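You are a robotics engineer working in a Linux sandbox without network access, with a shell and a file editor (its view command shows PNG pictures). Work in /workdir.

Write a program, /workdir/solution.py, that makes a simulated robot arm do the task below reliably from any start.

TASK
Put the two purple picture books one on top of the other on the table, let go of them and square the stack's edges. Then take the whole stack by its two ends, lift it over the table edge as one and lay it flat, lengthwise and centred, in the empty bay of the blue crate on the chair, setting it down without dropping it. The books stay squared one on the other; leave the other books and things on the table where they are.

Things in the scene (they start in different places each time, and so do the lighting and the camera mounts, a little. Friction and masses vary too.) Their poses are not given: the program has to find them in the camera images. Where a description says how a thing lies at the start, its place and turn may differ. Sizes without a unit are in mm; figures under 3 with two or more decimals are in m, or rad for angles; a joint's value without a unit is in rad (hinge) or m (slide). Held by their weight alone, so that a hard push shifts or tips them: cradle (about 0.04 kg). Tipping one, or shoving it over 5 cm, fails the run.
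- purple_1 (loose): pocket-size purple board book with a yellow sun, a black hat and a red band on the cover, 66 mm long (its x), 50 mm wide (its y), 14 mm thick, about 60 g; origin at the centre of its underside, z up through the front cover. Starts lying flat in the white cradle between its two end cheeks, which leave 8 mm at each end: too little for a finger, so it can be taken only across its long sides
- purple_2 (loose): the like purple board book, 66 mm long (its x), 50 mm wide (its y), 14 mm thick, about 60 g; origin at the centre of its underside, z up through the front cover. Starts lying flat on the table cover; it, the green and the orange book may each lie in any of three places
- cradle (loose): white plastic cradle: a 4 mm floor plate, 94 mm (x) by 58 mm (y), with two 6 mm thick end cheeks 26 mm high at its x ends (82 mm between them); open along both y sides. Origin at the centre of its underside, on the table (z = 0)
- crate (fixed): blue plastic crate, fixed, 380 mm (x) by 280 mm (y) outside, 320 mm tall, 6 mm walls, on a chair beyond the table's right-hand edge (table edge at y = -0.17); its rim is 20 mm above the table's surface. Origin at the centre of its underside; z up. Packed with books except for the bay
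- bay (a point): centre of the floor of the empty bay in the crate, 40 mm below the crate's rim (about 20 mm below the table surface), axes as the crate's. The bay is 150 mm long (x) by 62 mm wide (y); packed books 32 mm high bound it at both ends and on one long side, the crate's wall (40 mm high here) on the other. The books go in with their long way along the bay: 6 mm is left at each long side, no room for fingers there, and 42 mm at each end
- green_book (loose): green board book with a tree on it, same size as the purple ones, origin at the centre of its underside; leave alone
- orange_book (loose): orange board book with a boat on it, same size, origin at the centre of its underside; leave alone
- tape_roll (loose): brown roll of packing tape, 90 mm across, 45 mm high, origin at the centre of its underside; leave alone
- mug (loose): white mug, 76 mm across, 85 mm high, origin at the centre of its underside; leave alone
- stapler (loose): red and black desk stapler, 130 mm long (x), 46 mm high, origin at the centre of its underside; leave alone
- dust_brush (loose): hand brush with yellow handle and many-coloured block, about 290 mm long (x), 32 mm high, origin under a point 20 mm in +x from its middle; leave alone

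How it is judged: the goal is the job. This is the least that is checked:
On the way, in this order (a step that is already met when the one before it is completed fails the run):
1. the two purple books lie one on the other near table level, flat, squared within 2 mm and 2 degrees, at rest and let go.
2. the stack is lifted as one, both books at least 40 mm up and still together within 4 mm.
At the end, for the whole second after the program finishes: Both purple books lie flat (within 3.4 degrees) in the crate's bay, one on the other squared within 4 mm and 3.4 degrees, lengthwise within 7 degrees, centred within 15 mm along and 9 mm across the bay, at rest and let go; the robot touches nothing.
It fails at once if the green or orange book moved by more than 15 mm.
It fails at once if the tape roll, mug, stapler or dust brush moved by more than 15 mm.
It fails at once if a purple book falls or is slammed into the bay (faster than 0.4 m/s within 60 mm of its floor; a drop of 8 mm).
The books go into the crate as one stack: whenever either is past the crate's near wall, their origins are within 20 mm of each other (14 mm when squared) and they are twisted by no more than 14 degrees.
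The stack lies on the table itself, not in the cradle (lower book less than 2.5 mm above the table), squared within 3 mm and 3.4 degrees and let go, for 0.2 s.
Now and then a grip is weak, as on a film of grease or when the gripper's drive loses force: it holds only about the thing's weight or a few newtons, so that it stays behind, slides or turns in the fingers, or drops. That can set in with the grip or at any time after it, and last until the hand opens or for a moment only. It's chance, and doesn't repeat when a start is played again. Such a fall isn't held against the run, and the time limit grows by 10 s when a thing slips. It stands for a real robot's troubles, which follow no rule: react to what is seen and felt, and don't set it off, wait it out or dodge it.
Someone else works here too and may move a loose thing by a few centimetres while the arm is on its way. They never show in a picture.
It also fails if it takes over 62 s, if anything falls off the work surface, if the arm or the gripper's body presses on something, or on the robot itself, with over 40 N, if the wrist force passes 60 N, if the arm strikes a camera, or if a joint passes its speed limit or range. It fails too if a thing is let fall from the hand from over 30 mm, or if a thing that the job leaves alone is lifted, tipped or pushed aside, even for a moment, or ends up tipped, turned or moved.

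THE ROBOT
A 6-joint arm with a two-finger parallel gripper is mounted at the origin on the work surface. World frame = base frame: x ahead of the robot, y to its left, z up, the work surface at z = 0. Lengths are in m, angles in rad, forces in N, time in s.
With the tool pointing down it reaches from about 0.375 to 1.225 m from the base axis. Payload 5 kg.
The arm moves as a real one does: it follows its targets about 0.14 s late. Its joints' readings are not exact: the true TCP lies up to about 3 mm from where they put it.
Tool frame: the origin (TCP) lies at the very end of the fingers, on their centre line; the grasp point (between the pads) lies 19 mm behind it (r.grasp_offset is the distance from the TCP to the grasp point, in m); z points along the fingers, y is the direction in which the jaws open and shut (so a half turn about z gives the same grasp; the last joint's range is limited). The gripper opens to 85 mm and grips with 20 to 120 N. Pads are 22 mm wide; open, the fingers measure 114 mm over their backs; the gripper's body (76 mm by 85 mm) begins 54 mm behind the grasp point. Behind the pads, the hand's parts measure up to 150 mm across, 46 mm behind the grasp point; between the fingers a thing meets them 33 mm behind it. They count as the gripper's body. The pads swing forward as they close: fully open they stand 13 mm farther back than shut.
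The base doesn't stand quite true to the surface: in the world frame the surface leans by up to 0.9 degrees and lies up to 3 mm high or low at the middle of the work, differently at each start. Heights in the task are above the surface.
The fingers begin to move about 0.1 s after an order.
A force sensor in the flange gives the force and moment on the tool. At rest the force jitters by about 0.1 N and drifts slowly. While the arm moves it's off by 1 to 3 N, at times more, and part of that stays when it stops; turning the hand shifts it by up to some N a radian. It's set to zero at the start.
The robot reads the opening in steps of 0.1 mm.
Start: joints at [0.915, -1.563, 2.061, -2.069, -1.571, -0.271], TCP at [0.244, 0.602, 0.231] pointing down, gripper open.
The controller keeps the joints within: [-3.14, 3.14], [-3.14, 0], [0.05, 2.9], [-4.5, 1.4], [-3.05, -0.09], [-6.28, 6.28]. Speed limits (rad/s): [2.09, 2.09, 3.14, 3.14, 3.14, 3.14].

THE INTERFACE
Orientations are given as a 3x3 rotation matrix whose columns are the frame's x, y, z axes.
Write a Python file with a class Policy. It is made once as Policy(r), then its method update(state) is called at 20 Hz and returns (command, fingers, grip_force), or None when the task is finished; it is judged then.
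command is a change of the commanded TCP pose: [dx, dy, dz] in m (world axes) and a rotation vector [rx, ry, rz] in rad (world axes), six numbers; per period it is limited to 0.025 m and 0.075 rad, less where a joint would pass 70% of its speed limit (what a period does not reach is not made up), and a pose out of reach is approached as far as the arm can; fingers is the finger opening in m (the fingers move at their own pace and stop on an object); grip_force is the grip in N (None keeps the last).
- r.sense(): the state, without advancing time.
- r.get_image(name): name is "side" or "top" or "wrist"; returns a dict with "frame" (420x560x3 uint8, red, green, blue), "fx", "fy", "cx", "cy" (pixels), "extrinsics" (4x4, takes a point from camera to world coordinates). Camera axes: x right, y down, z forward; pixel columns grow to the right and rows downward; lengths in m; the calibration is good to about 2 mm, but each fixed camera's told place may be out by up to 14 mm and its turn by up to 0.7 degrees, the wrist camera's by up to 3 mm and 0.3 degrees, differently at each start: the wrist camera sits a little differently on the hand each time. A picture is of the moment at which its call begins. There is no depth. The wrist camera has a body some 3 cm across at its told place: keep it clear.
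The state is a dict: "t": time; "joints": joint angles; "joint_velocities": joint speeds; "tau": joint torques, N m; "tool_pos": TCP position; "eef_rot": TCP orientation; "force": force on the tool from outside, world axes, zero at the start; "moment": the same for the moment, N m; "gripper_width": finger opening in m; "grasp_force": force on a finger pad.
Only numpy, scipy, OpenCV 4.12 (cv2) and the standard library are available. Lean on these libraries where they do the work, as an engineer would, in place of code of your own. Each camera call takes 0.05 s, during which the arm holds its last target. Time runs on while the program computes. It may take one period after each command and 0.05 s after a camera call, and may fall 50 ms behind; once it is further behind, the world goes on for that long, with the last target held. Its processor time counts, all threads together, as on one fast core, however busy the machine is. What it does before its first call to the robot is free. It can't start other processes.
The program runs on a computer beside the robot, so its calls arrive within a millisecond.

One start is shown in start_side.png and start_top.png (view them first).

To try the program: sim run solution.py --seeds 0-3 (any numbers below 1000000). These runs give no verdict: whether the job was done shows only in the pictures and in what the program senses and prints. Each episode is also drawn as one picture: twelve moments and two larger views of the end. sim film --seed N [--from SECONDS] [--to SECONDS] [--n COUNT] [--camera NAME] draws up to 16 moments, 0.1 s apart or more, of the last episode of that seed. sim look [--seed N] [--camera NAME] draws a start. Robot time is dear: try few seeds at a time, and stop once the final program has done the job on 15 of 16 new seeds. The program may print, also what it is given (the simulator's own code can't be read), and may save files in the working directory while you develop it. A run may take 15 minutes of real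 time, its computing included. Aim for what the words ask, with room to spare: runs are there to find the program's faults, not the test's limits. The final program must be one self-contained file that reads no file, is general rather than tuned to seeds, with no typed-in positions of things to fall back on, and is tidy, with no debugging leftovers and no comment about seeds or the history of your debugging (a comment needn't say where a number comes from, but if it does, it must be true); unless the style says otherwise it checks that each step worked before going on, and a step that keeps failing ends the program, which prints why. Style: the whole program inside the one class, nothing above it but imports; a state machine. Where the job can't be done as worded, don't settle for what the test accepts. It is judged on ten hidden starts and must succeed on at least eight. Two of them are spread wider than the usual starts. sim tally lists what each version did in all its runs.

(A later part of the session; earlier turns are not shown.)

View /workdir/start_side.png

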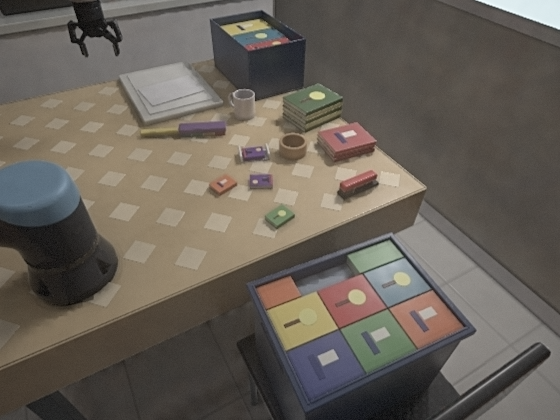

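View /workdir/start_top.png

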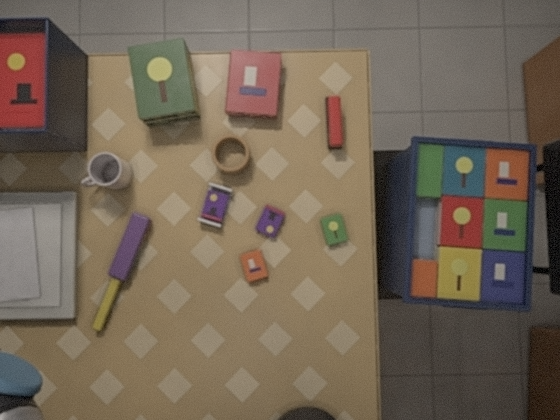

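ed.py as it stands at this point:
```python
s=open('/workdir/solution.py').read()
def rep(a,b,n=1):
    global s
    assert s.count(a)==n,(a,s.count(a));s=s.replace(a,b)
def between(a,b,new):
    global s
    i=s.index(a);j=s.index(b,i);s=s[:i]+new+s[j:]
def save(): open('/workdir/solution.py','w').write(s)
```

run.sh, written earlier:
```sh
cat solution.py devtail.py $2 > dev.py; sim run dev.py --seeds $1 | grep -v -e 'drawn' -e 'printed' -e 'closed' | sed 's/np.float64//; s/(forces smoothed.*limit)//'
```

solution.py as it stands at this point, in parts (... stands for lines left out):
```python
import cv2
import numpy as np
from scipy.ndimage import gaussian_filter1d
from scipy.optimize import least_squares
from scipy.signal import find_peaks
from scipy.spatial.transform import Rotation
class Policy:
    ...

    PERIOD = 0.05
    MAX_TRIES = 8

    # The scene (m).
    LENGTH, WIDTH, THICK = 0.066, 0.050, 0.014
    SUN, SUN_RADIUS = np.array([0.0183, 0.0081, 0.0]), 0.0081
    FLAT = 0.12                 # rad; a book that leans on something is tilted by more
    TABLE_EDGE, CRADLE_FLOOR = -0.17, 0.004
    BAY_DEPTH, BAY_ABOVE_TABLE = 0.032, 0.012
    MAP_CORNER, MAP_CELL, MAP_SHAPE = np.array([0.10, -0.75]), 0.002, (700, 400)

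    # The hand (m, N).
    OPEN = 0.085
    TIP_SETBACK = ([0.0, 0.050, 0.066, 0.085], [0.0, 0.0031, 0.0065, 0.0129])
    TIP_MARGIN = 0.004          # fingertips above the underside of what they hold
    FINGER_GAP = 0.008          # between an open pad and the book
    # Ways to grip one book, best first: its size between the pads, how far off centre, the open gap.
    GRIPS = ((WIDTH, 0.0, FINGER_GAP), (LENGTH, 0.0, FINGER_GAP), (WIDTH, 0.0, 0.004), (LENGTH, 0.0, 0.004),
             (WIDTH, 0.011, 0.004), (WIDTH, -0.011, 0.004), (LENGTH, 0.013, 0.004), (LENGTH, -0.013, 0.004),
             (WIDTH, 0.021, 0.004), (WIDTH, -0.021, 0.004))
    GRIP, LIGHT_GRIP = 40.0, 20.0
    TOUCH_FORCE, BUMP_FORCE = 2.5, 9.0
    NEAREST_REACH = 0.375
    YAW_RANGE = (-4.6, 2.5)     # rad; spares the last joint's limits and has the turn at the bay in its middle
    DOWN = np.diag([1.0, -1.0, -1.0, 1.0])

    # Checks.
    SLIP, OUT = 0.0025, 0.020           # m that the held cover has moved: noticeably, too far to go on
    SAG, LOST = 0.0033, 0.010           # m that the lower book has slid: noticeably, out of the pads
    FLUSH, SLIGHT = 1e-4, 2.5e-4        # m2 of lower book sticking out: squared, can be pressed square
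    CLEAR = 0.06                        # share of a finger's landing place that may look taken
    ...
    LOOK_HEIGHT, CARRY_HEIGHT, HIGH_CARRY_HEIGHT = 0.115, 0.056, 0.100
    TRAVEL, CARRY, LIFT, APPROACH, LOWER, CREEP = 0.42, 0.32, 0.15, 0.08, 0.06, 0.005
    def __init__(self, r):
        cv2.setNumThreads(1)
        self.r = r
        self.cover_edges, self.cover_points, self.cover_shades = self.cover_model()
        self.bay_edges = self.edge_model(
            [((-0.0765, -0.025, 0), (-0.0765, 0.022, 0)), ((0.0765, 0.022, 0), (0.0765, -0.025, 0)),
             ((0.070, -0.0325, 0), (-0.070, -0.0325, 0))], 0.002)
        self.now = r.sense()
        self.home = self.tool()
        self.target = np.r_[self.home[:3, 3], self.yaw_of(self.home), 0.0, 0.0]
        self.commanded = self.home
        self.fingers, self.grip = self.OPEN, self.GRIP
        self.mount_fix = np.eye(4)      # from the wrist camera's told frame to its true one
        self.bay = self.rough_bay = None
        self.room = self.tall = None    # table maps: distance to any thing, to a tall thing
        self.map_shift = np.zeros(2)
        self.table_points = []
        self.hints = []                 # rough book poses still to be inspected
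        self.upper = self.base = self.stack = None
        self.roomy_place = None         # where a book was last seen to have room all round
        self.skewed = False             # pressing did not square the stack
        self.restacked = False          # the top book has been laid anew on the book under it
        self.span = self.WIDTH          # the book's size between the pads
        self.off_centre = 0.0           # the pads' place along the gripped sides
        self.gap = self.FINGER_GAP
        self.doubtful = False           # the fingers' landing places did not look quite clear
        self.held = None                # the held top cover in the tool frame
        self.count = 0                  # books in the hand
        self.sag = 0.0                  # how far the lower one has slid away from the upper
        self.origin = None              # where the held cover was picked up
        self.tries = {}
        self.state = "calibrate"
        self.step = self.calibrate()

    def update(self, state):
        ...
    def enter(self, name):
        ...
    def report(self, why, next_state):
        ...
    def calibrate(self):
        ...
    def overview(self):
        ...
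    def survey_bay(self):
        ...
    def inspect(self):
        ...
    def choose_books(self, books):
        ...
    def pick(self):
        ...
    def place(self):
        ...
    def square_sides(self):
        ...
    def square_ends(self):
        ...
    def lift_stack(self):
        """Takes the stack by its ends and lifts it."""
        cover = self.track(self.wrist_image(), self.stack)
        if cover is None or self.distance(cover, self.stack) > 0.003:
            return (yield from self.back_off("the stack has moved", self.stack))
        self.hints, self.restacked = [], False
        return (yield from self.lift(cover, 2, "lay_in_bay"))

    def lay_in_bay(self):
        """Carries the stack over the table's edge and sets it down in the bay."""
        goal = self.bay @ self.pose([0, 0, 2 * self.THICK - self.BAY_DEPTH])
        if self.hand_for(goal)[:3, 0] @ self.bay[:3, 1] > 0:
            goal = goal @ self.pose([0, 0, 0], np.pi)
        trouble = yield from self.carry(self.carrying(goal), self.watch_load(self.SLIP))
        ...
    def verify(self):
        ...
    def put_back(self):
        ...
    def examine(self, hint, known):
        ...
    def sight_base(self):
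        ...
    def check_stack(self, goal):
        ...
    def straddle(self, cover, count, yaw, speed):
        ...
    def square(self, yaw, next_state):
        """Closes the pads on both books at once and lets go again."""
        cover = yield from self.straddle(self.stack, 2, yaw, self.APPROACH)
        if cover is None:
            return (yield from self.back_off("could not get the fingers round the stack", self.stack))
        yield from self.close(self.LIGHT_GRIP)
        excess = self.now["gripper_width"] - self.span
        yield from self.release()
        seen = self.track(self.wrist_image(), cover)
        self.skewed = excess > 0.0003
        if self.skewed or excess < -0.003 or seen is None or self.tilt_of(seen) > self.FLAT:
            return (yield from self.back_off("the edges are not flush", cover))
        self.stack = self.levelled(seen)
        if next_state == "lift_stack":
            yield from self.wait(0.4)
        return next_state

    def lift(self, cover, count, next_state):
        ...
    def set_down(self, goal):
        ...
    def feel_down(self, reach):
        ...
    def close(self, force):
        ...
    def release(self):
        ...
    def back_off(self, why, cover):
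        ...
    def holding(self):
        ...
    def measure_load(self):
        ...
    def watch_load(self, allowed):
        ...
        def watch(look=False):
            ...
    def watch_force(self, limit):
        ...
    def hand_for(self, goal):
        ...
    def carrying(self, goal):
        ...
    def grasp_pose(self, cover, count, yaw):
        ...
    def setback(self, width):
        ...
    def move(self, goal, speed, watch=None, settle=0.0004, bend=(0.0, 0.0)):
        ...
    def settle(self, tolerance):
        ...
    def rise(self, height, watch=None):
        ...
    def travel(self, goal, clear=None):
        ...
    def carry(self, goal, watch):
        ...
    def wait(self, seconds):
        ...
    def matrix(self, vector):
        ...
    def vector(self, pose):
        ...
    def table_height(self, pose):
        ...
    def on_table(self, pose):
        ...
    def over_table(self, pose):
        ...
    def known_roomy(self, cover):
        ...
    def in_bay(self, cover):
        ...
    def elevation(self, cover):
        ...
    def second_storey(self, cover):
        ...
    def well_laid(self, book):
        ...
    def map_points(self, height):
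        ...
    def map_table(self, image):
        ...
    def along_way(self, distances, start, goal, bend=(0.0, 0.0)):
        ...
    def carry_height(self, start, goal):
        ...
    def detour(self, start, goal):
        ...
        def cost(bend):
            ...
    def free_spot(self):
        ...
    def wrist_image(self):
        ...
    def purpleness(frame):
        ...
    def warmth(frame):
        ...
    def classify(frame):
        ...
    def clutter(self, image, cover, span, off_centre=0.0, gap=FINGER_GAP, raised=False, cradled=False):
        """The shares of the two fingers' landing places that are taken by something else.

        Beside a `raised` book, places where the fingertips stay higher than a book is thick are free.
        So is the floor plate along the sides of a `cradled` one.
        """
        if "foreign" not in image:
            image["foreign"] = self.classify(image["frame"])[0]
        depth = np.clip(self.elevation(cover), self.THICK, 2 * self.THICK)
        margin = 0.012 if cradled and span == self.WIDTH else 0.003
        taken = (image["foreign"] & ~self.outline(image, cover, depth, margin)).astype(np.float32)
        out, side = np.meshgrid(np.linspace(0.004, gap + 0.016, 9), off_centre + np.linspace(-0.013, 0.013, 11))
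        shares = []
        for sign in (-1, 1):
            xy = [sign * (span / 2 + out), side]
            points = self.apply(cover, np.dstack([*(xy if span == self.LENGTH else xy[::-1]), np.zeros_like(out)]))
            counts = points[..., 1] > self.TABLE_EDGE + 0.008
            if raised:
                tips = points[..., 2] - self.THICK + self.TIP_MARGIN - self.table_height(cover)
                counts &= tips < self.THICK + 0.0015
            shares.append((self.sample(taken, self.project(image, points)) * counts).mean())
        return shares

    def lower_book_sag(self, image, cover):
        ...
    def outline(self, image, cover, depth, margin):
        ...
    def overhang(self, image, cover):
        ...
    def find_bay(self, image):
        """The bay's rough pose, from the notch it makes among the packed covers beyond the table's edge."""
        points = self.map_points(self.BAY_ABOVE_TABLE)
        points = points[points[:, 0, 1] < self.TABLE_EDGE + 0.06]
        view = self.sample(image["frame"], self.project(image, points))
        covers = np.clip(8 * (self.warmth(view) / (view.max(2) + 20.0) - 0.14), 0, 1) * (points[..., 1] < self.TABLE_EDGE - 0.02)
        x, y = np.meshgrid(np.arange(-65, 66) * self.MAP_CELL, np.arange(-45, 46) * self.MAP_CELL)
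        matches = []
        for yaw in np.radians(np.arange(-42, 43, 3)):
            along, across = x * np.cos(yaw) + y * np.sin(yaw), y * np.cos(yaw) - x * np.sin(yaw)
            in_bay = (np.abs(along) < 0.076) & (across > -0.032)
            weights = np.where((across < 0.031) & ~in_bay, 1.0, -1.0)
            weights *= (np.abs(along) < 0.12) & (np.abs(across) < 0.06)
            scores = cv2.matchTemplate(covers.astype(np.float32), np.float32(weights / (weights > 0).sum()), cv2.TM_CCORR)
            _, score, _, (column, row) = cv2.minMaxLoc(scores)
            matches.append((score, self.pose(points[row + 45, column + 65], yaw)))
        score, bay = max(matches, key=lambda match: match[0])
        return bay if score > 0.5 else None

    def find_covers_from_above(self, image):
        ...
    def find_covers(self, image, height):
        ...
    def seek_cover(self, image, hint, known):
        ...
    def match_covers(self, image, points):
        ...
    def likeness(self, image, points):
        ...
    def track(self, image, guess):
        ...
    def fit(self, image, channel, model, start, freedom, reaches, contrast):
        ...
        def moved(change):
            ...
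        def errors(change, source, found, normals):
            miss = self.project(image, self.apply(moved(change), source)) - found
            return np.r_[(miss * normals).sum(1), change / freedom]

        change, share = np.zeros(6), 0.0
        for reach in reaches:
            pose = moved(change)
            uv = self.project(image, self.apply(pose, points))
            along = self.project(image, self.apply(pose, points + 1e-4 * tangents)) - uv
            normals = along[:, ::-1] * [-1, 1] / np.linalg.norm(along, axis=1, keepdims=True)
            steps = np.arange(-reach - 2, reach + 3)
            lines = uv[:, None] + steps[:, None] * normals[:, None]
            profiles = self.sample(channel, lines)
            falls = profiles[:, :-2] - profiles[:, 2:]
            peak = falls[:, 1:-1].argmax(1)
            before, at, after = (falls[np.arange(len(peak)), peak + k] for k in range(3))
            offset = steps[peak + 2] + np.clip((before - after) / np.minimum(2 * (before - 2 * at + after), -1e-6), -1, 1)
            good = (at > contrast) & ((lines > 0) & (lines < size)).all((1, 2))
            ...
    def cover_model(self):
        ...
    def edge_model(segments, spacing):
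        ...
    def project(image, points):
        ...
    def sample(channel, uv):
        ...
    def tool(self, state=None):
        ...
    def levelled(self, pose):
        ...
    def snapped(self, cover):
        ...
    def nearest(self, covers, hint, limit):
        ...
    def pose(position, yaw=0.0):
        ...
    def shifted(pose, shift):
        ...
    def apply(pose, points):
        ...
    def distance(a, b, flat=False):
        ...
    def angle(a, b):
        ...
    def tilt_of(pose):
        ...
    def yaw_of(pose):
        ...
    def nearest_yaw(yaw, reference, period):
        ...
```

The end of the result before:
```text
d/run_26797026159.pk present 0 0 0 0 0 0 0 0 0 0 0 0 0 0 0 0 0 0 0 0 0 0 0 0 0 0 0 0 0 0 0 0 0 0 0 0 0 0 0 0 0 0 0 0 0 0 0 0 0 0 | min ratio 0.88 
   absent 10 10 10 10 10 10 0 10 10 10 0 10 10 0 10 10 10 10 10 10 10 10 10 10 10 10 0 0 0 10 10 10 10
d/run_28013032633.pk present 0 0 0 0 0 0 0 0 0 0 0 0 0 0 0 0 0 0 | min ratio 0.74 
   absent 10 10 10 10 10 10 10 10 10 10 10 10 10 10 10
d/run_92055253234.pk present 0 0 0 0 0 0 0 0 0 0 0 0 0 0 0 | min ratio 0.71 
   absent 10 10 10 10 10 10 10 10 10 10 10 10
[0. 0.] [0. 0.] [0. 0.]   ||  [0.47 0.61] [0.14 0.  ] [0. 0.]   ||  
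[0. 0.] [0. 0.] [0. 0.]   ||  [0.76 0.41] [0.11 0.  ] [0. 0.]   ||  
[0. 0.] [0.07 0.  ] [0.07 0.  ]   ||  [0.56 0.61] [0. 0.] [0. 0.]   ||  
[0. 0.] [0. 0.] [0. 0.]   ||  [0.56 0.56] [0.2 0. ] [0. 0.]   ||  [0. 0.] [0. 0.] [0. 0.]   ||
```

```bash
cd /workdir; sed -i 's/and span == self.WIDTH else 0.003$/and span == self.WIDTH else 0.0045/' solution.py
cat > i_H.py <<'E'

_Log = Policy
class Policy(_Log):
    """Dev only: wrongly reports the lower book lost during the first carry."""
    def lower_book_sag(s, im, c):
        if s.tries.get('lay_in_bay')==1 and s.tries.get('place')==1 and s.distance(c,s.origin,True)>.04: return s.LOST
        return super().lower_book_sag(im,c)
E
rm d/run_*; sh run.sh 109; sh run.sh 106; sh run.sh 46 i_H.py; sh run.sh 47 i_G.py; sed -n 165,385p solution.py
```

```text
seed 109: ran (31.65 s, 0.05 s of it while the program computed)
  peaks : {'wrist_N': 9.08, 'joint_speed': 0.54}
    d/run_60143637437.pk
     3.00 bay ('[ 520.3 -277.5   18.8]', '[-3.4  0. ]') shift [ 0.3 20.5] mount [-2.6  0.1  1.5]
     4.15 examine (('[604.6 -79.7  16.7]', '[128.7   0. ]'), np.True_, False, (0.05, 0.0, 0.008), 0, (9.9))
     5.30 examine (('[599.6 201.5  16.8]', '[-20.9   0. ]'), np.False_, False, (0.05, 0.0, 0.008), 0, (10.0))
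    14.40 set_down None err [ 0.1  0.2 -0.8] held ('[ 0.1  0.4 13.5]', '[-0.1  0.9]') sag 0.0 Fz [0.7 0.5 2.  3.2]
    28.40 set_down None err [-0.1 -0.2 -0.3] held ('[-0.6  0.3 30.4]', '[-90.1   0.9]') sag 0.0 Fz [-0.3 -0.3  0.1  4. ]
    30.30 FINAL (('[-1.  -1.5 -5.5]', '[-179.9    0. ]'), 0)
    30.3 s, verify: the stack lies in the bay -> done
    timeline overview@0.1 survey_bay@0.1 inspect@3.0 pick@5.3 place@8.3 square_sides@14.7 square_ends@15.9 lift_stack@22.8 lay_in_bay@24.1 verify@28.6 done@30.3
1 run
seed 106: ran (29.52 s, 0.07 s of it while the program computed)
  peaks : {'wrist_N': 11.1, 'joint_speed': 0.55}
    d/run_14152053830.pk
     3.12 bay ('[ 559.9 -323.     8.9]', '[-0.2  0. ]') shift [1.9 5. ] mount [-0.3 -0.9  2.1]
     4.67 examine (('[479.7  45.   10.3]', '[89.4  0. ]'), np.True_, False, (0.05, 0.0, 0.008), 0, (13.4))
     6.17 examine (('[417.7 247.2  16.2]', '[-17.3   0. ]'), np.False_, False, (0.05, 0.0, 0.008), 0, (19.3))
    14.12 set_down None err [0.1 0.2 1.1] held ('[-0.1  0.3 13.1]', '[-0.1  0.6]') sag 0.0 Fz [0.3 0.2 0.1 4.8]
    26.22 set_down None err [-0.   0.  -0.5] held ('[ 0.1  0.1 30.5]', '[89.8  1.1]') sag 0.0 Fz [-0.4 -0.5 -0.5  4. ]
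    28.17 FINAL (('[ 0.1 -1.2 -6.7]', '[0.1 0. ]'), 0)
    28.2 s, verify: the stack lies in the bay -> done
    timeline overview@0.1 survey_bay@0.1 inspect@3.1 pick@6.2 place@9.1 square_sides@14.4 square_ends@15.6 lift_stack@19.9 lay_in_bay@21.2 verify@26.5 done@28.2
1 run
seed 46: ran (47.03 s, 0.12 s of it while the program computed)
  peaks : {'wrist_N': 11.63, 'joint_speed': 0.52}
    d/run_61806091048.pk
     3.07 bay ('[ 545.5 -322.6   15.1]', '[3.5 0. ]') shift [-2.5  3.4] mount [0.2 0.6 1.8]
     4.62 examine (('[442.5  52.7  10.2]', '[-21.5   0. ]'), np.True_, False, (0.05, 0.0, 0.008), 0, (7.0))
     5.77 examine (('[527.4 216.4  14. ]', '[14.8  0. ]'), np.False_, False, (0.05, 0.0, 0.008), 0, (10.8))
    13.17 set_down None err [-0.   0.1 -0.1] held ('[-0.6  0.5 12.2]', '[-179.9    0.6]') sag 0.0 Fz [-0.1 -0.3 -0.5  3.7]
    21.0 s, lay_in_bay: lower book lost -> put_back
    21.3 s, put_back: the lower book is no longer held -> place
    24.6 s, place: the other book is not fit to be stacked on -> a free spot
    27.87 set_down None err [-0.1 -0.  14.2] held ('[-0.4  0.2 30.6]', '[90.1  1.7]') sag 0.0 Fz [-0.3 -0.6 -0.3  5.5]
    29.27 examine (('[567.8  93.4  24.8]', '[-18.5   0. ]'), np.True_, np.True_, (0.05, 0.0, 0.008), 0, (27.1))
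    43.67 set_down None err [-0.1 -0.  -0.8] held ('[-0.4  0.1 30.7]', '[90.1  1.2]') sag 0.0 Fz [-0.7 -0.5 -0.3  6.7]
    45.62 FINAL (('[ 0.2 -1.5 -5. ]', '[0.2 0. ]'), 0)
    45.6 s, verify: the stack lies in the bay -> done
    timeline overview@0.1 survey_bay@0.1 inspect@3.1 pick@5.8 place@8.8 square_sides@13.4 square_ends@14.6 lift_stack@19.0 lay_in_bay@20.3 put_back@21.0 place@21.3 inspect@28.2 square_sides@29.3 square_ends@32.7 lift_stack@37.0 lay_in_bay@38.3 verify@43.9 done@45.6
1 run
seed 47: ran (41.03 s, 0.08 s of it while the program computed)
  peaks : {'wrist_N': 13.53, 'joint_speed': 0.57}
    d/run_39225069760.pk
     2.98 bay ('[ 549.9 -281.9   12.1]', '[-8.5  0. ]') shift [-14.1 -11.9] mount [ 0.4  0.8 -0.7]
     4.38 examine (('[431.2  19.6  10.3]', '[77.7  0. ]'), np.True_, False, (0.05, 0.0, 0.008), 0, (10.3))
     5.48 examine (('[519.5 194.1  13.7]', '[34.9  0. ]'), np.False_, False, (0.05, 0.0, 0.008), 0, (13.6))
    12.78 set_down None err [ 0.  -0.1 -0.5] held ('[-0.6  0.6 12.2]', '[180.    0.3]') sag 0.0 Fz [-0.2 -0.4  0.8 10.2]
    19.1 s, lift_stack: slipping -> put_back
    19.3 s, put_back: the lower book is no longer held -> place
    23.18 set_down None err [ 0.2 -0.1  1.2] held ('[ 0.1  0.4 15.9]', '[90.   0.5]') sag 0.0 Fz [-0.7 -0.6 -0.8 10.5]
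    37.73 set_down None err [-0.   0.1 -0.5] held ('[ 0.1  0.5 30.3]', '[90.3  1.2]') sag 0.0 Fz [-1.4 -1.6 -1.4  1.5]
    39.68 FINAL (('[-0.6 -0.6 -5.9]', '[-0.  0.]'), 0)
    39.7 s, verify: the stack lies in the bay -> done
    timeline overview@0.1 survey_bay@0.1 inspect@3.0 pick@5.5 place@8.5 square_sides@13.0 square_ends@14.2 lift_stack@18.4 put_back@19.1 place@19.3 square_sides@23.4 square_ends@27.3 lift_stack@31.6 lay_in_bay@32.9 verify@38.0 done@39.7
1 run
            return self.report("the bay's edges are not clearly seen", "survey_bay")
        self.map_shift = self.map_shift + (bay - self.rough_bay)[:2, 3]
        self.rough_bay = self.levelled(bay)
        if (np.linalg.inv(bay) @ image["extrinsics"])[1, 3] > -0.036:
            return self.report("the camera is not far enough out", "survey_bay")
        self.bay = self.rough_bay
        self.hints = [self.shifted(hint, [*self.map_shift, 0.0]) for hint in self.hints]
        self.table_points = [self.bay[:3, 3] - [0, 0, self.BAY_ABOVE_TABLE]]
        return "inspect"

    def inspect(self):
        """Looks at the books from close by and decides what is to be done next."""
        self.fingers = self.OPEN
        books = []
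        for hint in self.hints:
            if any(self.distance(hint, book["pose"], flat=True) < 0.03 for book in books):
                continue
            book = yield from self.examine(hint, [book["pose"] for book in books])
            if book is not None:
                books.append(book)
            if len(books) == 2 or (book is not None and book["on_other"]):
                break
        if not books:
            return self.report("no book is where it was expected", "overview")
        self.hints = [book["pose"] for book in books]
        if len(self.table_points) == 1 and len(books) == 2:
            loose, cradled = (book["pose"][:3, 3] for book in sorted(books, key=lambda book: book["end_clutter"]))
            self.table_points += [loose - [0, 0, self.THICK], cradled - [0, 0, self.THICK + self.CRADLE_FLOOR]]
        if len(books) == 2:
            return self.choose_books(books)
        top = books[0]
        if not top["stacked"] and top["overhang"] < self.FLUSH:
            return self.report("only one book is seen", "overview")
        if top["stacked"] and top["overhang"] < self.SLIGHT and not self.skewed:
            self.stack = top["pose"]
            if self.well_laid(top):
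                return self.report("the stack lies in the bay", "done")
            if not self.over_table(self.stack):
                return "square_ends"
            if top["roomy"]:
                self.roomy_place = self.stack
                return "square_sides"
        return self.choose_books(books)

    def choose_books(self, books):
        """Picks the book to be moved and the base, which must lie flat on the table with room all round."""
        bases = [book for book in books if book["flat"] and book["roomy"] and not book["stacked"]]
        base = bases[0] if bases and len(books) == 2 else None
        movable = [book for book in books if book is not base and book["grip"]]
        if not movable:
            return self.report("there is no room for the fingers", "inspect")
        upper = max(movable, key=lambda book: book["pose"][2, 3])
        self.upper, (self.span, self.off_centre, self.gap) = upper["pose"], upper["grip"]
        self.hints = [book["pose"] for book in books if book is not upper] or [self.on_table(self.upper)]
        self.base, self.skewed, self.doubtful = None, False, upper["doubtful"]
        if base is not None:
            self.base = self.roomy_place = base["pose"]
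        elif len(books) == 1 and self.over_table(self.upper) and not self.restacked:
            self.base, self.restacked = self.hints[0], True
        return "pick"

    def pick(self):
        """Grips the book that is to be moved and lifts it."""
        cover = yield from self.straddle(self.upper, 1, self.target[3], self.CREEP if self.doubtful else self.APPROACH)
        if cover is None:
            return (yield from self.back_off("could not get the fingers round the book", self.upper))
        return (yield from self.lift(cover, 1, "place"))

    def place(self):
        """Lays the held book on the other one or, if that one lies badly, on a free spot."""
        trouble = None if self.base is None else (yield from self.sight_base())
        if trouble:
            return self.report(trouble, "put_back")
        goal = self.free_spot() if self.base is None else self.base @ self.pose([0, 0, self.THICK])
        trouble = yield from self.carry(self.carrying(goal), self.watch_load(self.OUT))
        trouble = trouble or (yield from self.set_down(goal))
        if trouble:
            return self.report(trouble, "put_back")
        yield from self.release()
        if self.base is None or not self.known_roomy(self.base):
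            self.hints.insert(0, goal)
            return "inspect"
        return (yield from self.check_stack(goal))

    def square_sides(self):
        """Presses the long sides of the stack flush."""
        self.span, self.off_centre, self.gap = self.WIDTH, 0.0, self.FINGER_GAP
        return (yield from self.square(self.target[3], "square_ends"))

    def square_ends(self):
        """Presses the ends of the stack flush, with the hand turned so as to suit the bay."""
        self.span, self.off_centre, self.gap = self.LENGTH, 0.0, self.FINGER_GAP
        return (yield from self.square(self.yaw_of(self.bay) - np.pi / 2, "lift_stack"))

    def lift_stack(self):
        """Takes the stack by its ends and lifts it."""
        cover = self.track(self.wrist_image(), self.stack)
        if cover is None or self.distance(cover, self.stack) > 0.003:
            return (yield from self.back_off("the stack has moved", self.stack))
        self.hints, self.restacked = [], False
        return (yield from self.lift(cover, 2, "lay_in_bay"))

    def lay_in_bay(self):
        """Carries the stack over the table's edge and sets it down in the bay."""
        goal = self.bay @ self.pose([0, 0, 2 * self.THICK - self.BAY_DEPTH])
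        if self.hand_for(goal)[:3, 0] @ self.bay[:3, 1] > 0:
            goal = goal @ self.pose([0, 0, 0], np.pi)
        trouble = yield from self.carry(self.carrying(goal), self.watch_load(self.SLIP))
        if trouble == "slipping" and not self.over_table(self.matrix(self.target)):
            trouble = yield from self.carry(self.carrying(goal), self.watch_load(self.OUT))
        trouble = trouble or (yield from self.set_down(goal))
        if trouble:
            return self.report(trouble, "put_back")
        yield from self.release()
        self.stack = goal
        return "verify"

    def verify(self):
        """Draws the hand out and checks how the stack lies in the bay."""
        yield from self.move(self.shifted(self.tool(), [0, 0, 0.06]), self.LIFT, settle=None)
        book = yield from self.examine(self.stack, [])
        if book is not None and self.well_laid(book):
            return self.report("the stack lies in the bay", "done")
        self.hints = [self.stack]
        return self.report("the stack does not lie as it should", "inspect")

    def put_back(self):
        """After a slip, sets down whatever is still held, so that it can be gripped afresh."""
        landing = self.on_table(self.tool() @ self.held)
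        yield from self.settle(0.001)
        spot, trouble = self.snapped(self.origin), None
        if self.holding():
            self.measure_load()
        if self.holding() and self.sag < self.LOST:
            if self.distance(self.tool() @ self.held, spot, flat=True) > 0.008:
                trouble = yield from self.carry(self.carrying(spot), self.watch_load(np.inf))
            trouble = trouble or (yield from self.set_down(spot))
            landing = self.on_table(self.tool() @ self.held)
        if self.holding() and self.sag >= self.LOST:
            self.count, self.sag = 1, 0.0
            self.base, self.hints = landing, [landing]
            return self.report("the lower book is no longer held", "place")
        held, stack = self.holding(), self.count == 2
        if held and trouble and self.elevation(self.tool() @ self.held) > 0.025 + self.count * self.THICK:
            return self.report(trouble, "put_back" if self.tries["put_back"] < self.MAX_TRIES else "failed")
        yield from self.release()
        if held and stack and self.known_roomy(spot):
            return (yield from self.check_stack(spot))
        self.hints = [landing] + self.hints + [self.origin]
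        return "inspect"

    # ------------------------------------------------------------------ parts of states

    def examine(self, hint, known):
        """Looks down on a book; returns its pose and the ways it can be gripped, or None."""
        cover, wide = None, False
        for _ in range(4):
            yaw = self.nearest_yaw(self.yaw_of(hint), self.target[3], np.pi if known else np.pi / 2)
            if not self.over_table(hint):
                yaw = self.yaw_of(self.bay) - np.pi / 2
            spot = self.pose([*hint[:2, 3], self.table_height(hint) + self.LOOK_HEIGHT], yaw)
            yield from self.travel(spot @ self.pose([-0.025, 0, 0.12] if wide else [-0.058, 0, 0]) @ self.DOWN)
            image = self.wrist_image()
            cover = self.seek_cover(image, hint, known)
            if cover is None and wide:
                return None
            if cover is not None and not wide and self.distance(cover, hint, flat=True) < 0.018:
                break
            hint, wide = (hint, True) if cover is None else (cover, False)
        if cover is None:
            return None
        overhang, cover = self.overhang(image, cover), self.snapped(cover)
        flat = self.tilt_of(cover) < self.FLAT
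        stacked = flat and self.second_storey(cover)
        end_clutter, roomy, grip, doubtful = 1.0, False, (self.LENGTH, 0.0, self.FINGER_GAP), True
        if self.over_table(cover):
            ends, sides = (self.clutter(image, cover, span) for span in (self.LENGTH, self.WIDTH))
            end_clutter, roomy = min(ends), max(ends + sides) < self.CLEAR
            cradled = flat and not stacked and end_clutter > 0.25
            taken = [max(self.clutter(image, cover, *grip, stacked or not flat, cradled)) for grip in self.GRIPS]
            best = np.argmin(np.maximum(taken, self.CLEAR))
            grip, doubtful = self.GRIPS[best] if taken[best] < 0.3 else None, taken[best] > self.CLEAR
        on_other = stacked and (roomy or overhang > 0.4 * self.FLUSH or not self.over_table(cover))
        return {"pose": cover, "flat": flat, "stacked": stacked, "on_other": on_other, "overhang": overhang,
                "end_clutter": end_clutter, "roomy": roomy, "grip": grip, "doubtful": doubtful}

    def sight_base(self):
        """Holds the book beside the base to measure it afresh; gives up a base that lies badly."""
        misses = 0
        for _ in range(4):
            above = self.carrying(self.base @ self.pose([0, 0, self.THICK]))
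            aside = self.pose([(-0.066, -0.115, -0.020, -0.066)[misses], 0, 0])
            trouble = yield from self.carry(above @ aside, self.watch_load(self.OUT))
            if trouble:
                return trouble
            image = self.wrist_image()
            base = self.seek_cover(image, self.base, [self.tool() @ self.held])
            if base is None:
                misses += 1
                continue
            self.hints, misses = [base], 0
            if self.tilt_of(base) > self.FLAT or self.second_storey(base) or not self.over_table(base):
                break
            expected, self.base = self.base, self.levelled(base)
            if self.distance(base, expected, flat=True) < 0.008 and self.angle(self.base, expected) < 0.2:
                if max(self.clutter(image, base, self.span)) > 3 * self.CLEAR:
                    break
                return None
        self.base = None
        self.report("the other book is not fit to be stacked on", "a free spot")
        return None

    def check_stack(self, goal):
        """Checks, with the fingers still beside it, that the top book lies where it was put."""
        image = self.wrist_image()
        cover = self.track(image, goal)
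        if (cover is None or self.distance(cover, goal) > 0.005 or self.angle(self.levelled(cover), goal) > 0.04
                or self.overhang(image, cover) > self.SLIGHT):
            return (yield from self.back_off("the book does not lie square on the other", goal))
        self.stack = self.levelled(cover)
        return "square_sides"
```

```bash
cd /workdir; python3 - <<'E'
from ed import *
rep("# rad; a book that leans on something is tilted by more","# rad; a smaller measured tilt is taken for noise")
rep("# rad; spares the last joint's limits and has the turn at the bay in its middle","# rad; keeps the last joint inside its limits")
rep('''        cover = yield from self.straddle(self.upper, 1, self.target[3], self.CREEP if self.doubtful else self.APPROACH)
''','''        speed = self.CREEP if self.doubtful else self.APPROACH
        cover = yield from self.straddle(self.upper, 1, self.target[3], speed)
''')
rep('''            grip, doubtful = self.GRIPS[best] if taken[best] < 0.3 else None, taken[best] > self.CLEAR
''','''            grip = self.GRIPS[best] if taken[best] < 0.3 else None
            doubtful = taken[best] > self.CLEAR
''')
rep('''        self.bay = self.rough_bay = None
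''','''        self.bay = self.rough_bay = None
''')
rep("        self.map_shift = np.zeros(2)\n        self.table_points = []\n","        self.map_shift = np.zeros(2)    # from where the top camera sees a thing to where it is\n        self.table_points = []          # measured points of the table's surface\n")
rep("        self.upper = self.base = self.stack = None\n","        self.upper = self.base = self.stack = None      # covers: to be moved, to be stacked on, the stack's\n")
rep('''        self.report("the other book is not fit to be stacked on", "a free spot")''','''        self.report("the other book is not seen, or not fit to be stacked on", "a free spot")''')
rep("returns its pose and the ways it can be gripped, or None","returns how it lies and how it can be gripped, or None")
rep('''        if next_state == "lift_stack":
            yield from self.wait(0.4)
''','''        yield from self.wait(0.4)
''')
rep("Closes the pads on both books at once and lets go again.","Closes the pads on both books at once, lets go again and leaves them to rest.")
save()
E
awk 'length>120{print FILENAME": "FNR": "length}' solution.py; sed -n 640,700p solution.py; wc -l solution.py
```

```text
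solution.py: 868: 129
solution.py: 876: 122
solution.py: 981: 122
        if clear is None or self.distance(self.tool(), goal, flat=True) > 0.085:
            clear = self.table_height(goal) + 0.09
        yield from self.rise(clear)
        if goal[2, 3] < clear:
            yield from self.move(self.shifted(goal, [0, 0, clear - goal[2, 3]]), self.TRAVEL, settle=None)
        yield from self.move(goal, self.TRAVEL if goal[2, 3] >= clear else self.LIFT, settle=0.001)

    def carry(self, goal, watch):
        """Moves the load to the goal, sideways at the greater of the two heights; returns any trouble."""
        trouble = yield from self.rise(goal[2, 3], watch)
        above = max(self.target[2] - goal[2, 3], 0.0)
        over, bend = self.shifted(goal, [0, 0, above * (above > 0.015)]), self.detour(self.tool(), goal)
        trouble = trouble or (yield from self.move(over, self.CARRY, watch, 0.001, bend))
        if above > 0.015:
            trouble = trouble or (yield from self.move(goal, self.LIFT, watch, 0.001))
        return trouble

    def wait(self, seconds):
        for _ in range(round(seconds / self.PERIOD)):
            yield

    def matrix(self, vector):
        """The tool pose for [x, y, z, yaw, lean about x, lean about y]."""
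        pose = self.pose(vector[:3], vector[3]) @ self.DOWN
        pose[:3, :3] = Rotation.from_rotvec([*vector[4:], 0.0]).as_matrix() @ pose[:3, :3]
        return pose

    def vector(self, pose):
        """The inverse of `matrix`, turning the short way unless that leaves YAW_RANGE."""
        lean = Rotation.align_vectors([-pose[:3, 2]], [[0.0, 0.0, 1.0]])[0]
        yaw = self.yaw_of(lean.inv().as_matrix() @ pose[:3, :3])
        yaw = self.nearest_yaw(yaw, self.target[3], 2 * np.pi)
        if abs(yaw - self.target[3]) > 0.3 and not self.YAW_RANGE[0] < yaw < self.YAW_RANGE[1]:
            yaw -= 2 * np.pi * np.sign(yaw)
        return np.r_[pose[:3, 3], yaw, lean.as_rotvec()[:2]]

    # ------------------------------------------------------------------ the table and the bay

    def table_height(self, pose):
        """The table's height under a pose, from a plane through the points measured so far."""
        if not self.table_points:
            return 0.0
        points = np.array(self.table_points)
        mean = points.mean(0)
        slope = np.linalg.lstsq(np.vstack([(points - mean)[:, :2], 0.08 * np.eye(2)]),
                                np.r_[points[:, 2] - mean[2], 0.0, 0.0], rcond=None)[0]
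        return mean[2] + slope @ (pose[:2, 3] - mean[:2])

    def on_table(self, pose):
        """The pose of the cover of a book that lies on the table under a pose."""
        return self.pose([*pose[:2, 3], self.table_height(pose) + self.THICK], self.yaw_of(pose))

    def over_table(self, pose):
        return pose[1, 3] > self.TABLE_EDGE - 0.01

    def known_roomy(self, cover):
        return self.roomy_place is not None and self.distance(cover, self.roomy_place, flat=True) < 0.008

    def in_bay(self, cover):
        x, y, z = (np.linalg.inv(self.bay) @ cover)[:3, 3]
        return abs(x) < 0.05 and abs(y) < 0.012 and z < 0.004
1081 solution.py
```

```bash
cd /workdir; python3 - <<'E'
from ed import *
rep('''        covers = np.clip(8 * (self.warmth(view) / (view.max(2) + 20.0) - 0.14), 0, 1) * (points[..., 1] < self.TABLE_EDGE - 0.02)
''','''        covers = np.clip(8 * (self.warmth(view) / (view.max(2) + 20.0) - 0.14), 0, 1).astype(np.float32)
        covers[points[..., 1] > self.TABLE_EDGE - 0.02] = 0
''')
rep("cv2.matchTemplate(covers.astype(np.float32), ","cv2.matchTemplate(covers, ")
rep('''            offset = steps[peak + 2] + np.clip((before - after) / np.minimum(2 * (before - 2 * at + after), -1e-6), -1, 1)
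''','''            curvature = np.minimum(before - 2 * at + after, -1e-6)
            offset = steps[peak + 2] + np.clip((before - after) / (2 * curvature), -1, 1)
''')
save()
E
awk 'length>120' solution.py; rm -f pics/film*; sim run solution.py --seeds 200-207 | sed 's/(forces smoothed.*limit)//' | grep -v -e drawn -e printed
```

```text
seed 200: ran (31.5 s, 0.1 s of it while the program computed)
  peaks : {'wrist_N': 8.83, 'joint_speed': 0.48}
    30.1 s, verify: the stack lies in the bay -> done
seed 201: ran (29.94 s, 0.09 s of it while the program computed)
  peaks : {'wrist_N': 10.37, 'joint_speed': 0.61}
    28.6 s, verify: the stack lies in the bay -> done
seed 202: ran (31.89 s, 0.09 s of it while the program computed)
  peaks : {'wrist_N': 11.71, 'joint_speed': 0.51}
    30.5 s, verify: the stack lies in the bay -> done
seed 203: ran (30.73 s, 0.08 s of it while the program computed)
  peaks : {'wrist_N': 9.9, 'joint_speed': 0.47}; upsets: ['purple_2 was moved 23 mm at 3.9 s']
    29.4 s, verify: the stack lies in the bay -> done
seed 204: ran (31.37 s, 0.07 s of it while the program computed)
  peaks : {'wrist_N': 10.42, 'joint_speed': 0.48}
    30.0 s, verify: the stack lies in the bay -> done
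seed 205: ran (30.27 s, 0.07 s of it while the program computed)
  peaks : {'wrist_N': 9.55, 'joint_speed': 0.63}; upsets: ['purple_2 was moved 21 mm at 1.7 s']
    28.9 s, verify: the stack lies in the bay -> done
seed 206: ran (43.15 s)
  peaks : {'wrist_N': 10.35, 'joint_speed': 0.47}; upsets: ['purple_2 was moved 22 mm at 1.9 s']
    20.5 s, lift_stack: lower book lost -> put_back
    20.8 s, put_back: the lower book is no longer held -> place
    41.8 s, verify: the stack lies in the bay -> done
seed 207: ran (29.44 s, 0.09 s of it while the program computed)
  peaks : {'wrist_N': 9.81, 'joint_speed': 0.57}; upsets: ['purple_2 was moved 16 mm at 1.7 s']
    28.1 s, verify: the stack lies in the bay -> done
8 run
```

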